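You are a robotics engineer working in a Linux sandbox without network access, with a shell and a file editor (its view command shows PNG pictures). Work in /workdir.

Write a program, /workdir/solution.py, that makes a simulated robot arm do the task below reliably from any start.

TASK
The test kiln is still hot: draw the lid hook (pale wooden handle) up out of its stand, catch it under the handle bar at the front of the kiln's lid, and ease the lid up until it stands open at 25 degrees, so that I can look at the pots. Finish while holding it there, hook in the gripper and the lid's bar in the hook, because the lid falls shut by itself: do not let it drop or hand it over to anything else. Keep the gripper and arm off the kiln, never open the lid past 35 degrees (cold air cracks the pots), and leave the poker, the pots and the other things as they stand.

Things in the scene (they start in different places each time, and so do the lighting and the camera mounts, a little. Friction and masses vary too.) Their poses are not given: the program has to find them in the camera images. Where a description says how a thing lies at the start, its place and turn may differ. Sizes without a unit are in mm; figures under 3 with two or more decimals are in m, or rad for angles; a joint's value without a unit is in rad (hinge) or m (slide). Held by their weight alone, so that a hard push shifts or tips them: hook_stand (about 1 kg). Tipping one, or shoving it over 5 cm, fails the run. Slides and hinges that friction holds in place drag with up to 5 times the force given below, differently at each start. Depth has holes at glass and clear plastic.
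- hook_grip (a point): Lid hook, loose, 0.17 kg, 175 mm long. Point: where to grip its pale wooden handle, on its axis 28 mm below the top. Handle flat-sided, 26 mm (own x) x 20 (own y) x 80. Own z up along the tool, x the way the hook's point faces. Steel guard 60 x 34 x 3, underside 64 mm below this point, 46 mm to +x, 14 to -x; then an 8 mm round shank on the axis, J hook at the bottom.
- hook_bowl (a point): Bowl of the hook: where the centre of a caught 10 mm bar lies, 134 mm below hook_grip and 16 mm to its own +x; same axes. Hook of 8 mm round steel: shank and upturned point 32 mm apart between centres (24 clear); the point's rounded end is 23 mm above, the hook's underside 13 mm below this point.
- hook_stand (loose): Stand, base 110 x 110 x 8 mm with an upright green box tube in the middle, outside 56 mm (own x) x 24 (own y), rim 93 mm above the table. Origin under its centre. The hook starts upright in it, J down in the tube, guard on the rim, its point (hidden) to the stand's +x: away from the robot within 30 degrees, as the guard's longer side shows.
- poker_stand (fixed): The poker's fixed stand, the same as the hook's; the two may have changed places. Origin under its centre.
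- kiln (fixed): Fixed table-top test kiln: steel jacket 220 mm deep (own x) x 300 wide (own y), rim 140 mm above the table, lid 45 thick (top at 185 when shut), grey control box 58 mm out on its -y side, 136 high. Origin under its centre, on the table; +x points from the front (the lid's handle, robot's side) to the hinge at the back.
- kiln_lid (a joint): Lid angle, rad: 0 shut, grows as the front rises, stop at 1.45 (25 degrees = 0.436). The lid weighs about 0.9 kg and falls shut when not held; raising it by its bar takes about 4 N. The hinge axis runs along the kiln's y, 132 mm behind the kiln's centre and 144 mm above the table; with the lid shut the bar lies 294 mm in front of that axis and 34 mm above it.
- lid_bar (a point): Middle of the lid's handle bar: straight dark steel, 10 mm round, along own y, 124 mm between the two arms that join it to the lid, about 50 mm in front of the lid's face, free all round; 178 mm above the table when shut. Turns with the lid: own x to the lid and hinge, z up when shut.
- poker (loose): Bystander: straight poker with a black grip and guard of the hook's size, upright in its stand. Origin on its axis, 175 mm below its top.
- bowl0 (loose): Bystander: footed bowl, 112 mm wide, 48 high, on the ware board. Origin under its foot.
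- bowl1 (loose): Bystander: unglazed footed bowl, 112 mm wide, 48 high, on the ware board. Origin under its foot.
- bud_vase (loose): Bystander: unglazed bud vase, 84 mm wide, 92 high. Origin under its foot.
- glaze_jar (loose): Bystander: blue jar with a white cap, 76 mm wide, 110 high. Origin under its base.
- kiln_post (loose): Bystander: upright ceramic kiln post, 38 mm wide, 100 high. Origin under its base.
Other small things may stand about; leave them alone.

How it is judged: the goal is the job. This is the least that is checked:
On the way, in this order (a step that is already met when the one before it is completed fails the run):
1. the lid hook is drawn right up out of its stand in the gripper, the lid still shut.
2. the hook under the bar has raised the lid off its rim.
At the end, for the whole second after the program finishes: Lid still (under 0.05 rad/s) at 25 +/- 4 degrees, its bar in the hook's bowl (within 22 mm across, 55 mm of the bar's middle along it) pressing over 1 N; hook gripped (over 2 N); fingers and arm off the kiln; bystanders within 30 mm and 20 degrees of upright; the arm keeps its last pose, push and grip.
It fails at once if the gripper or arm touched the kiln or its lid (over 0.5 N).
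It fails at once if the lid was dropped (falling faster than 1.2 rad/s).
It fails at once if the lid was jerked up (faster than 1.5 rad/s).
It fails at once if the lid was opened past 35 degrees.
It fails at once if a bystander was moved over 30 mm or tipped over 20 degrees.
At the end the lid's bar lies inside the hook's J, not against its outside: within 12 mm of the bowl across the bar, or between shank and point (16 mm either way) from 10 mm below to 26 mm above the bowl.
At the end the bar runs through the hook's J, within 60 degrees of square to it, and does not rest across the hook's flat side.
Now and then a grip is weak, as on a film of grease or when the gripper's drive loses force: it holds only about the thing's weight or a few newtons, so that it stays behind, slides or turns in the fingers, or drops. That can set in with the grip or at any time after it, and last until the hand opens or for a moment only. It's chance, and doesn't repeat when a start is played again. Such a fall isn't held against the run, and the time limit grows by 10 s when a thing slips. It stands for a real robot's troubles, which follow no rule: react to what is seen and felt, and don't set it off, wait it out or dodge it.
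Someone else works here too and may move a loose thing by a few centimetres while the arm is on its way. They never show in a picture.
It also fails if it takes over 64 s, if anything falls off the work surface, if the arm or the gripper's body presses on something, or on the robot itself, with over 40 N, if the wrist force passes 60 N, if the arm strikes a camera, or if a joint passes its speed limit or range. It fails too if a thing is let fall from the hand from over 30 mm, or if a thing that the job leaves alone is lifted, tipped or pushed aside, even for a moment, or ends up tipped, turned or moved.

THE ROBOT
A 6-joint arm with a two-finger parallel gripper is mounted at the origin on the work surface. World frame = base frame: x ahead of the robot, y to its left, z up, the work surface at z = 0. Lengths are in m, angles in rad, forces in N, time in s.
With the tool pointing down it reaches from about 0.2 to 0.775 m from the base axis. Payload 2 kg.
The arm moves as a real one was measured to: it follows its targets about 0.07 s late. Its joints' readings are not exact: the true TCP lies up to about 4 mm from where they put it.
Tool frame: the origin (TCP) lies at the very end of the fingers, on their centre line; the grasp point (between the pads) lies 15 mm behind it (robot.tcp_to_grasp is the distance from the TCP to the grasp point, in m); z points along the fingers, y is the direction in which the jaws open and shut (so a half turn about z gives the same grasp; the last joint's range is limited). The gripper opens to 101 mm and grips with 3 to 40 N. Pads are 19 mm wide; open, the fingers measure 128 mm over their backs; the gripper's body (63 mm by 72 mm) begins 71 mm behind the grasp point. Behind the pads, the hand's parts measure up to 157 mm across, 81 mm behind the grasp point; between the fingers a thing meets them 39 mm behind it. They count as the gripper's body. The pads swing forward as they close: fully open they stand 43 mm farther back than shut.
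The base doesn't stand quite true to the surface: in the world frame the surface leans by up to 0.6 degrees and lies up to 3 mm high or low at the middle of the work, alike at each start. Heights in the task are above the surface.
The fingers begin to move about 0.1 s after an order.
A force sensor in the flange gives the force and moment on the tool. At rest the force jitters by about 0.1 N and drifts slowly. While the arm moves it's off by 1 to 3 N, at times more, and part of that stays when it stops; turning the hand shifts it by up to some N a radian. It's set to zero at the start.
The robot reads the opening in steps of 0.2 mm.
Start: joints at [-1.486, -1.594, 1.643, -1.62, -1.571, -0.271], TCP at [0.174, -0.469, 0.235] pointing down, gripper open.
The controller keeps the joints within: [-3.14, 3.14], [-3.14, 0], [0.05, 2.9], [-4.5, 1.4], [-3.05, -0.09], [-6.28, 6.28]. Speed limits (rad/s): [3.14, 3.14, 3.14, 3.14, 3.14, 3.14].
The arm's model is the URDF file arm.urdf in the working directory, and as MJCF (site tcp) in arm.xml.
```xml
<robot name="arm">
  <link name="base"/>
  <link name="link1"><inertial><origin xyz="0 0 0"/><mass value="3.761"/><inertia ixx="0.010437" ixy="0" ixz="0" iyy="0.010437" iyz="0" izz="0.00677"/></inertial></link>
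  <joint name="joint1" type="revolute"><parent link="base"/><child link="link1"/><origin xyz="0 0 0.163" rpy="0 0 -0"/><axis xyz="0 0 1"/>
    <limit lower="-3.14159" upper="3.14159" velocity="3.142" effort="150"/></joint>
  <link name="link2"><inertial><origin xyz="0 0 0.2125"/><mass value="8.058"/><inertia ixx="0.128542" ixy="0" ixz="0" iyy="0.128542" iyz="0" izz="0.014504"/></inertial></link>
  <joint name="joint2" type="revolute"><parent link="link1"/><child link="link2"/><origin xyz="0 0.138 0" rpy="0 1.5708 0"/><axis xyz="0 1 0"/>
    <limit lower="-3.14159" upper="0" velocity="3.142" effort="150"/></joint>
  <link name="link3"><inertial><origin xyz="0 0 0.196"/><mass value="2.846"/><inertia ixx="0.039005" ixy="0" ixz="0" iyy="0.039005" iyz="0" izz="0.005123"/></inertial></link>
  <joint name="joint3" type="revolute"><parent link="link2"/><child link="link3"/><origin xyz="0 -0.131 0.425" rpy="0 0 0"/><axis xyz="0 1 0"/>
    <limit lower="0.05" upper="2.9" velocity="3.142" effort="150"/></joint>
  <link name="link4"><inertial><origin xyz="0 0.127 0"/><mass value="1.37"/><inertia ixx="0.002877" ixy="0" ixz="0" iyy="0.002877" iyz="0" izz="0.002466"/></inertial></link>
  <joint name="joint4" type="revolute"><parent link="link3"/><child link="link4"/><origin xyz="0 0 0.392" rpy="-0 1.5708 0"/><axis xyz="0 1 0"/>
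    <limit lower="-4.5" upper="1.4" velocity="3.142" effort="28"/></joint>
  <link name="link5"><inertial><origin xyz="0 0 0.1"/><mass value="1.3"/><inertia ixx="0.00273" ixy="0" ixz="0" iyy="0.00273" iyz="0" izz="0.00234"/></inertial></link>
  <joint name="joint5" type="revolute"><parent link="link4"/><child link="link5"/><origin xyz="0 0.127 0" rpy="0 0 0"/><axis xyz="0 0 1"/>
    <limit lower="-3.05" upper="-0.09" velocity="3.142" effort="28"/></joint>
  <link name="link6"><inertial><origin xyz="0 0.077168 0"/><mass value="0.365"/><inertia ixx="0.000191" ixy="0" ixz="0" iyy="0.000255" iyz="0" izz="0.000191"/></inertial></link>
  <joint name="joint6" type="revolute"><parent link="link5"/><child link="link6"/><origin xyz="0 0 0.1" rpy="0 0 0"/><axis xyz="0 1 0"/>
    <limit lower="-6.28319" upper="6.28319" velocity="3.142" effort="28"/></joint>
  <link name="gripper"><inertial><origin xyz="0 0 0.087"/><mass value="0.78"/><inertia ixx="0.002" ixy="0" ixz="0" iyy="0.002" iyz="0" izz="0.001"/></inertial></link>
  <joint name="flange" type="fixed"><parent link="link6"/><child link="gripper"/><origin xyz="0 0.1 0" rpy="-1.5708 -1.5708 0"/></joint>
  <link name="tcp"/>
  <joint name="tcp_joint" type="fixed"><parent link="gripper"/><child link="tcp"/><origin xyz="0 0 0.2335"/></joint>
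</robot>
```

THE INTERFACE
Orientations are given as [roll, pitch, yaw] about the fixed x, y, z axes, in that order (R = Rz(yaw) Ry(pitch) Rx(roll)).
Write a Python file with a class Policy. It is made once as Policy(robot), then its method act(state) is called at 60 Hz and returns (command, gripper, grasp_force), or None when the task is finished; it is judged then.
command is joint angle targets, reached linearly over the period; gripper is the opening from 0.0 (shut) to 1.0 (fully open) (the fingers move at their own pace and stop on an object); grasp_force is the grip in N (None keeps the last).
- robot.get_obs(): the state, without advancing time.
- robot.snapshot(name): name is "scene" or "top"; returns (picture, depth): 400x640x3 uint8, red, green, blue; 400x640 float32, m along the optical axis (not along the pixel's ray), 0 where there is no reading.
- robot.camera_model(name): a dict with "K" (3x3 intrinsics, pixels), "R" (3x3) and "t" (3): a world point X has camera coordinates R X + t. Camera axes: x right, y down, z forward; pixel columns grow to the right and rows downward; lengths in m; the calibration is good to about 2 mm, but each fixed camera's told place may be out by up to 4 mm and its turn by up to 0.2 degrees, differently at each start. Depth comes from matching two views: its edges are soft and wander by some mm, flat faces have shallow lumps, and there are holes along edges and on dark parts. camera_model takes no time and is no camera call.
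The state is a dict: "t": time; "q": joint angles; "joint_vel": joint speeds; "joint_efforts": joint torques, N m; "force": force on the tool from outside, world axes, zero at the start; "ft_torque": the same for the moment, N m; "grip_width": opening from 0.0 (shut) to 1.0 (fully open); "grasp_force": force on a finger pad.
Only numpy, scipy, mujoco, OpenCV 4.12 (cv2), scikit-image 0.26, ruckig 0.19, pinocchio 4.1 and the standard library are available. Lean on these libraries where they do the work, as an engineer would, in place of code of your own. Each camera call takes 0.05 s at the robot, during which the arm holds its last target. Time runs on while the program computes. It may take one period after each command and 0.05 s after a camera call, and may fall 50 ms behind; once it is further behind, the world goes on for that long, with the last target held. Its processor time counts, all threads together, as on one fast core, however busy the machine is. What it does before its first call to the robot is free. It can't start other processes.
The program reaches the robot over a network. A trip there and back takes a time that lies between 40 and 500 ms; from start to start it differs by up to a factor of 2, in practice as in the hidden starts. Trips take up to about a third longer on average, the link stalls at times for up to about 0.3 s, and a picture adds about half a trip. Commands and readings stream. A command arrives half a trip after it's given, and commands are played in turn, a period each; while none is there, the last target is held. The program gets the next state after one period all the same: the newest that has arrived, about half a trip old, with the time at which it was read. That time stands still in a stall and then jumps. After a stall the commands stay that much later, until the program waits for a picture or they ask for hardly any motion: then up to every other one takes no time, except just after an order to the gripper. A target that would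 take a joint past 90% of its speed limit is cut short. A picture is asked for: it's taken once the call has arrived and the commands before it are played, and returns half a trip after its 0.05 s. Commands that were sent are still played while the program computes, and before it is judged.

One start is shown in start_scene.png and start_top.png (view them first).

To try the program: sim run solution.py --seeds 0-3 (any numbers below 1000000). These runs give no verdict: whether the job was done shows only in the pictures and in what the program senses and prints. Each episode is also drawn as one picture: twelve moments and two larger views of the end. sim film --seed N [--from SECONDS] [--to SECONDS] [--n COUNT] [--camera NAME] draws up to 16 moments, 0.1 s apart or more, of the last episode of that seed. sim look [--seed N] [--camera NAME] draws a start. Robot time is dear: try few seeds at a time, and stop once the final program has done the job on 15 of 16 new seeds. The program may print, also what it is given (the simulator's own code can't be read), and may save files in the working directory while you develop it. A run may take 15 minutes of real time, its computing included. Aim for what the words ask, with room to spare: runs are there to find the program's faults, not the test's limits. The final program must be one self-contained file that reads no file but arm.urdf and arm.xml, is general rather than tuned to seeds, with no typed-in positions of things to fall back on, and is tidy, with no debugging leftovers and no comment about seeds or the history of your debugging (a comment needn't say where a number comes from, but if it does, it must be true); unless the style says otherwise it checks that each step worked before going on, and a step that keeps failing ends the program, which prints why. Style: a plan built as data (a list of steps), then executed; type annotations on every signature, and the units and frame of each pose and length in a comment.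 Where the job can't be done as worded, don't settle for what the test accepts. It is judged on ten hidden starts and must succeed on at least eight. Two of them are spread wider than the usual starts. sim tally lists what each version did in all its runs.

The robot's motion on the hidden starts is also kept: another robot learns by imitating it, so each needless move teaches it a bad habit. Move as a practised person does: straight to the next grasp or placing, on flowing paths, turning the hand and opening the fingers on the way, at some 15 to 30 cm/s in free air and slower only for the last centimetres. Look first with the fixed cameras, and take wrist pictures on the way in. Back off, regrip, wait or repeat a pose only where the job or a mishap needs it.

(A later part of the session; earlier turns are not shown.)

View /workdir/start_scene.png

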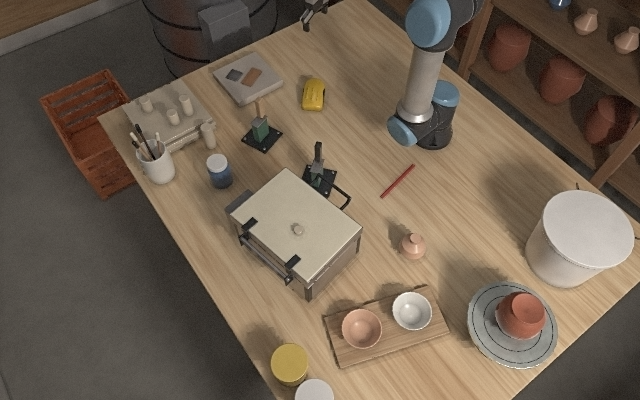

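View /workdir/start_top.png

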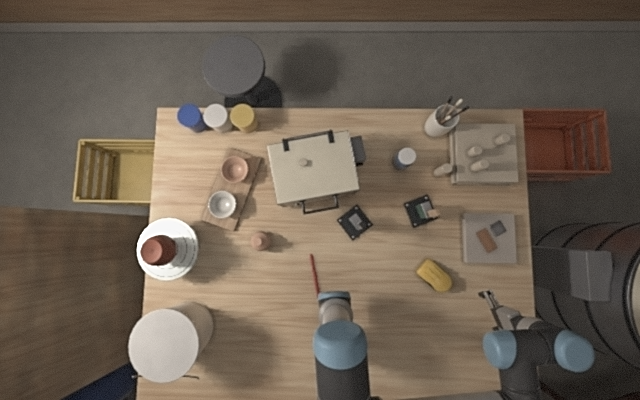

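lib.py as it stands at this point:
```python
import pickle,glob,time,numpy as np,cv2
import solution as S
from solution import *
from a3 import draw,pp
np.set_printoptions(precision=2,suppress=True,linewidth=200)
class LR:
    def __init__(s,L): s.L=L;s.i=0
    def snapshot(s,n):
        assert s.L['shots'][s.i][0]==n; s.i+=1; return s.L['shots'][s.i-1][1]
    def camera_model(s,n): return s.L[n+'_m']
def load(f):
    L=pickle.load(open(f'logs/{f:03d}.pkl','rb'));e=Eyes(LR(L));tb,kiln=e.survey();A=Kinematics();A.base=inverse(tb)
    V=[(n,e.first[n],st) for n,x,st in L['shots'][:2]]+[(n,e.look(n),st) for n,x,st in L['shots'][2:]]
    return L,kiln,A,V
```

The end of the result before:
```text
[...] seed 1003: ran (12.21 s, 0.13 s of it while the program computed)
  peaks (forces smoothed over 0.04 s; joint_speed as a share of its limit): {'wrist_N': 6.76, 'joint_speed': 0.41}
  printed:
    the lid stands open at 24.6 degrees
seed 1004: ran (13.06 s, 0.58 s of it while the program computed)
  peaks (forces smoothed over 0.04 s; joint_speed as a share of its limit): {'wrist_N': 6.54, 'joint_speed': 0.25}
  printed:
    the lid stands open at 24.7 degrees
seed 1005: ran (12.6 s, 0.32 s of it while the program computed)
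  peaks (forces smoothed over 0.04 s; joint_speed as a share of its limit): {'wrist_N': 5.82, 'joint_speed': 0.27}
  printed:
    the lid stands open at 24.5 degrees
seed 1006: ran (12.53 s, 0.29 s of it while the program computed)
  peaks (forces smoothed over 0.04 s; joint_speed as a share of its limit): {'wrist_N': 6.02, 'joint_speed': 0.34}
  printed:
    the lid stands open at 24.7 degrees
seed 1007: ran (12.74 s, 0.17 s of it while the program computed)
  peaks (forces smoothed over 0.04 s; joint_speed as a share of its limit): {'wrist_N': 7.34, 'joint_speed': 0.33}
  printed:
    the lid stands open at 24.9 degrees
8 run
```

```bash
cd /workdir; sim run solution.py --seeds 1008-1015 | grep -v drawn; python3 - <<'E'
import cv2,glob,numpy as np
t=[]
for s in range(1000,1016):
    im=cv2.imread(glob.glob(f'/workdir/pics/film_*_{s}.png')[0]); c=im[700:1060,680:1080]; c=cv2.resize(c,None,fx=1.2,fy=1.2,interpolation=cv2.INTER_CUBIC); cv2.putText(c,str(s),(5,20),0,.6,(0,255,255),2); t.append(c)
cv2.imwrite('/workdir/pics/z.png',np.vstack([np.hstack(t[i:i+4]) for i in range(0,16,4)]))
E
sim tally
```

View /workdir/pics/z.png

```text
seed 1008: ran (13.07 s, 0.17 s of it while the program computed)
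  peaks (forces smoothed over 0.04 s; joint_speed as a share of its limit): {'wrist_N': 7.68, 'joint_speed': 0.34}
  printed:
    the lid stands open at 25.3 degrees
seed 1009: ran (12.82 s, 0.27 s of it while the program computed)
  peaks (forces smoothed over 0.04 s; joint_speed as a share of its limit): {'wrist_N': 6.55, 'joint_speed': 0.29}
  printed:
    the lid stands open at 24.7 degrees
seed 1010: ran (12.52 s, 0.22 s of it while the program computed)
  peaks (forces smoothed over 0.04 s; joint_speed as a share of its limit): {'wrist_N': 6.73, 'joint_speed': 0.25}
  printed:
    the lid stands open at 25.0 degrees
seed 1011: ran (12.55 s, 0.32 s of it while the program computed)
  peaks (forces smoothed over 0.04 s; joint_speed as a share of its limit): {'wrist_N': 6.22, 'joint_speed': 0.4}
  printed:
    the lid stands open at 25.1 degrees
seed 1012: ran (12.64 s, 0.42 s of it while the program computed)
  peaks (forces smoothed over 0.04 s; joint_speed as a share of its limit): {'wrist_N': 6.5, 'joint_speed': 0.36}
  printed:
    the lid stands open at 24.8 degrees
seed 1013: ran (12.43 s, 0.3 s of it while the program computed)
  peaks (forces smoothed over 0.04 s; joint_speed as a share of its limit): {'wrist_N': 6.41, 'joint_speed': 0.26}
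  printed:
    the lid stands open at 25.0 degrees
seed 1014: ran (12.85 s, 0.62 s of it while the program computed)
  peaks (forces smoothed over 0.04 s; joint_speed as a share of its limit): {'wrist_N': 6.31, 'joint_speed': 0.25}
  printed:
    the lid stands open at 24.6 degrees
seed 1015: ran (13.07 s, 0.43 s of it while the program computed)
  peaks (forces smoothed over 0.04 s; joint_speed as a share of its limit): {'wrist_N': 6.87, 'joint_speed': 0.29}
  printed:
    the lid stands open at 24.5 degrees
8 run
version 1, cap.py: 12 runs, on seeds 0-11; peak wrist force 0 N, highest fall 0 mm, largest shift of a thing to be left alone 0 mm
version 2, dev.py: 3 runs, on seeds 0-2; peak wrist force 6 N, highest fall 0 mm, largest shift of a thing to be left alone 0 mm
version 3, dev.py: 8 runs, on seeds 3-10; peak wrist force 7 N, highest fall 0 mm, largest shift of a thing to be left alone 0 mm
version 4, dev.py: 6 runs, on seeds 11-16; peak wrist force 7 N, highest fall 182 mm, largest shift of a thing to be left alone 298 mm
version 5, dev.py: 6 runs, on seeds 13-18; peak wrist force 62 N, highest fall 179 mm, largest shift of a thing to be left alone 2 mm
version 6, dev.py: 5 runs, on seeds 20-24; peak wrist force 8 N, highest fall 10 mm, largest shift of a thing to be left alone 0 mm
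version 7, dev.py: 5 runs, on seeds 25-29; peak wrist force 61 N, highest fall 149 mm, largest shift of a thing to be left alone 4 mm
version 8, dev.py: 6 runs, on seeds 30-35; peak wrist force 24 N, highest fall 126 mm, largest shift of a thing to be left alone 16 mm
version 9, solution.py as it stands: 16 runs, on seeds 1000-1015; peak wrist force 8 N, highest fall 0 mm, largest shift of a thing to be left alone 0 mm
```

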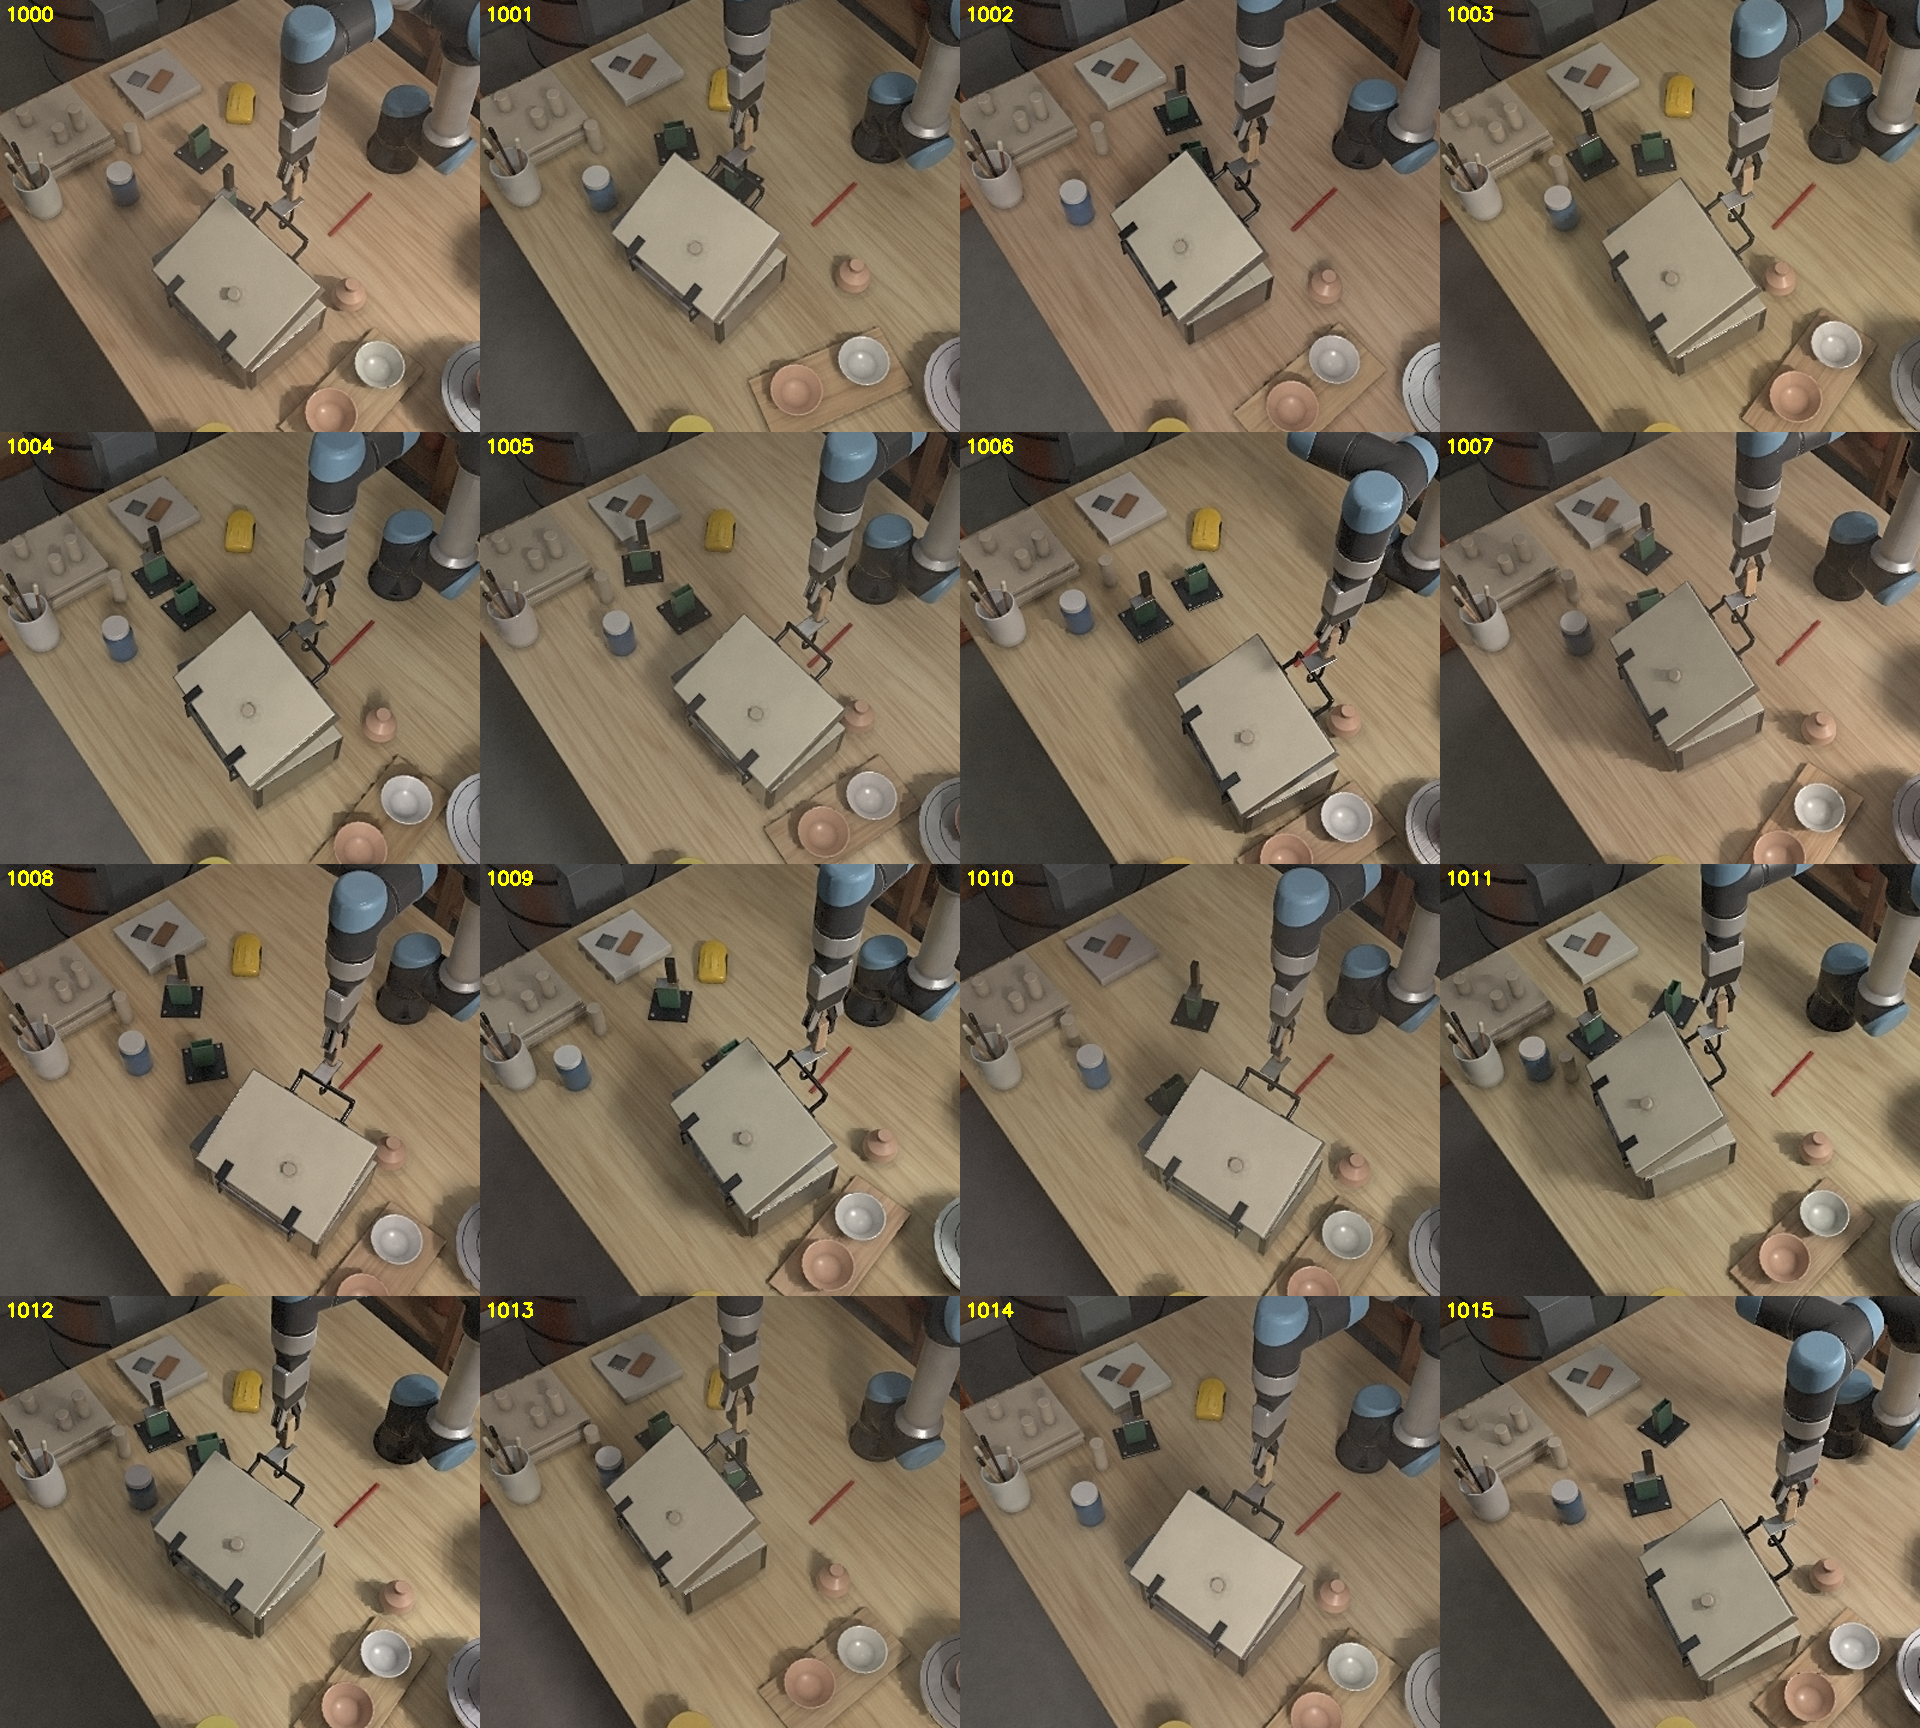

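```bash
cd /workdir; python3 - <<'E'
import pickle,cv2,numpy as np
rows=[]
for f in (33,35,37):
    L=pickle.load(open(f'logs/{f:03d}.pkl','rb')); sc=[(x[0],st['t']) for n,x,st in L['shots'] if n=='scene']
    r=[]
    for im,t in [sc[0]]+sc[-4:-2]+sc[-1:]:
        c=cv2.resize(im[120:300,290:470,::-1],None,fx=2.6,fy=2.6,interpolation=cv2.INTER_CUBIC); cv2.putText(c,f'{f} t={t:.1f}',(5,20),0,.6,(0,255,255),2); r.append(c)
    rows.append(np.hstack(r))
cv2.imwrite('pics/z.png',np.vstack(rows))
E
mkdir -p dev; mv a?.py v2.py viz.py lib.py plot.py cap.py dev.py i.py inj?.py mkdev.py old1.py data logs dev/; rm -rf __pycache__; ls
```

View /workdir/pics/z.png

```text
arm.urdf
arm.xml
dev
pics
solution.py
start_scene.png
start_top.png
```

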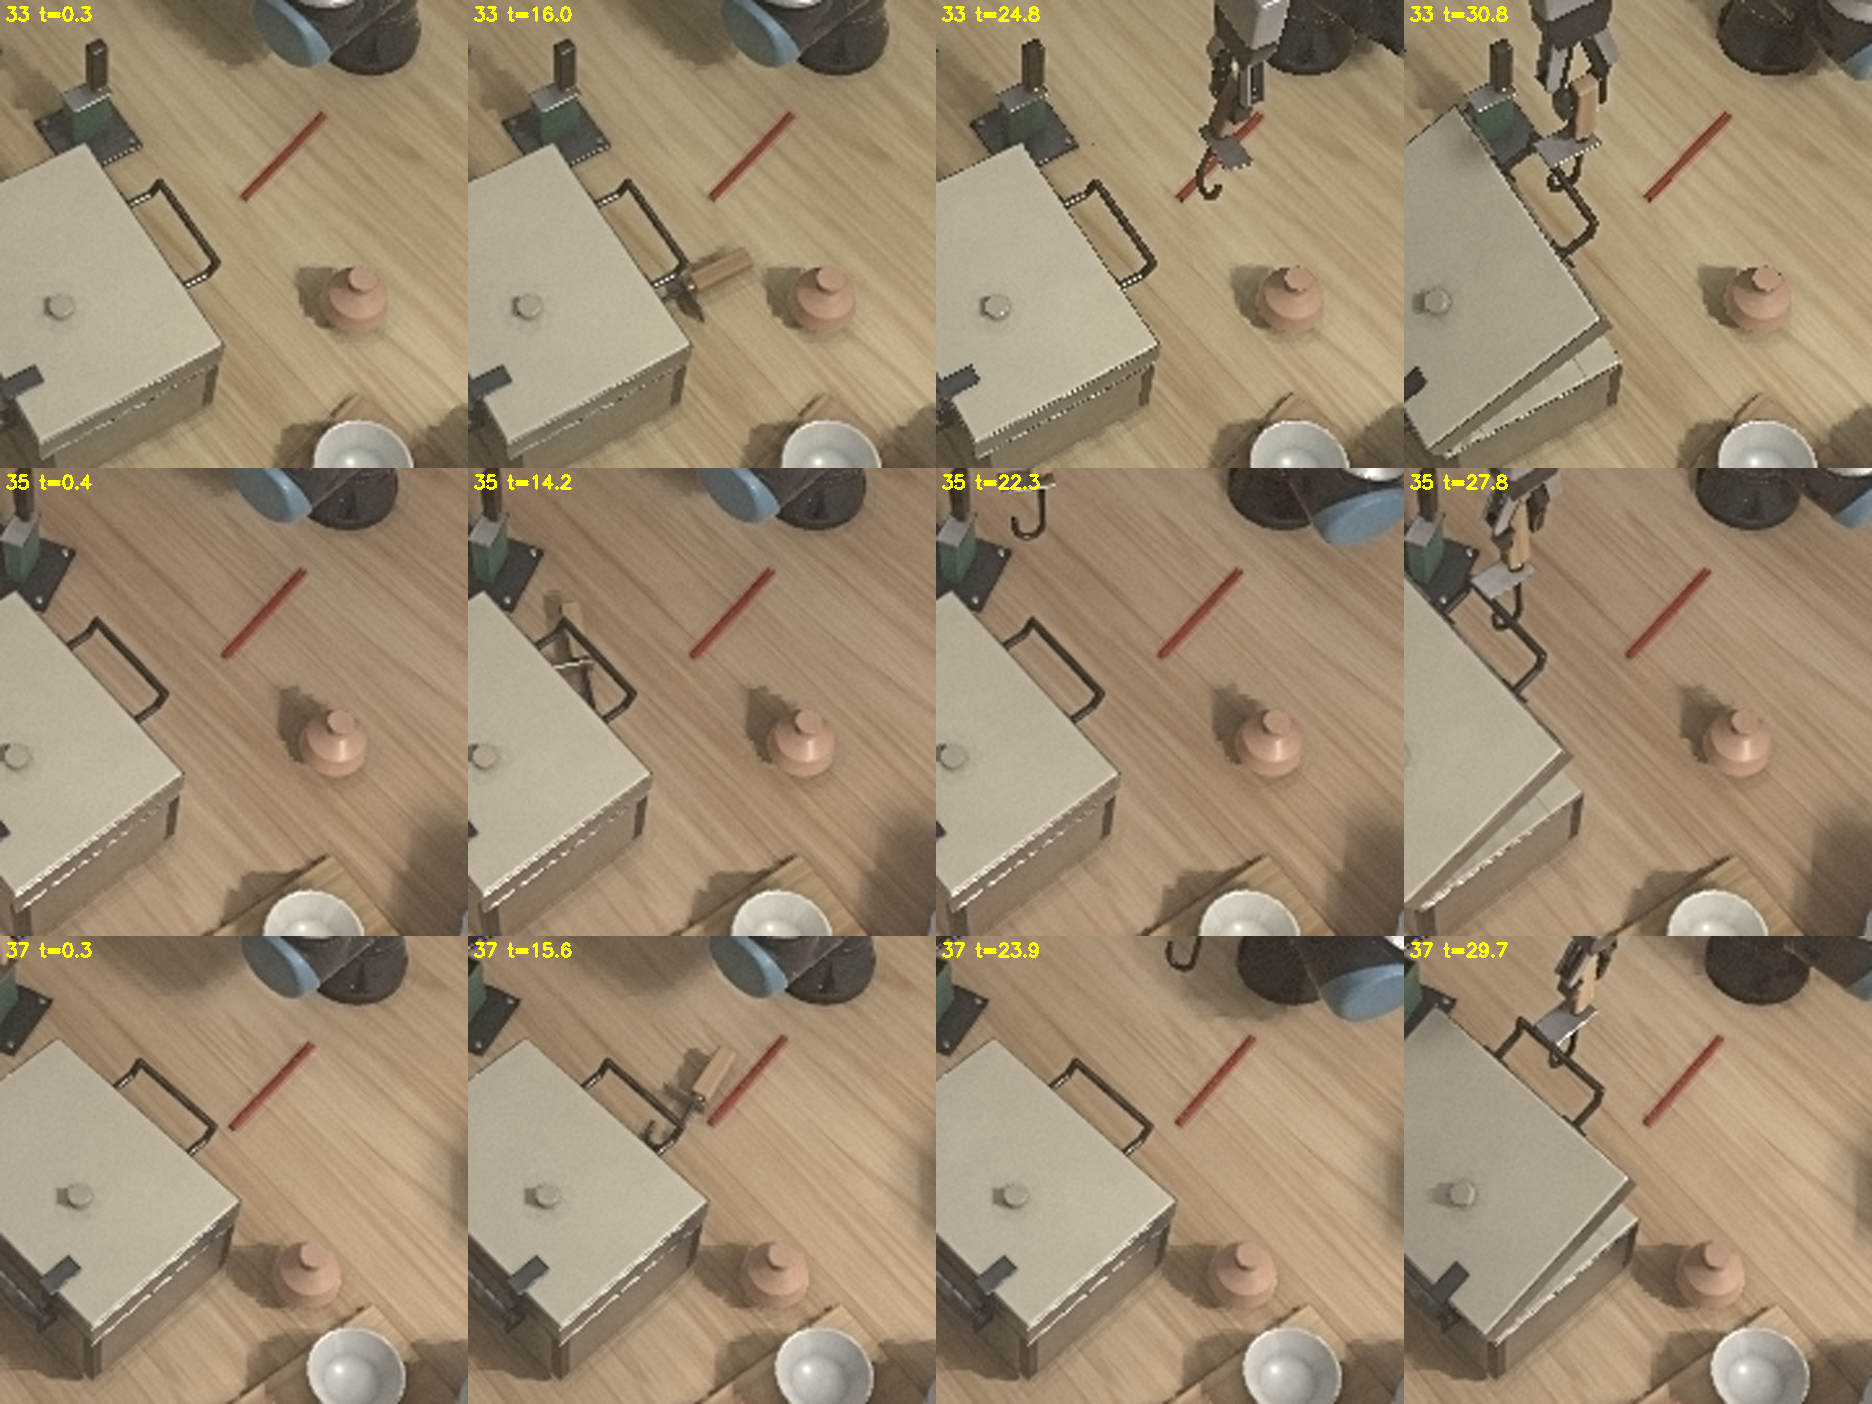

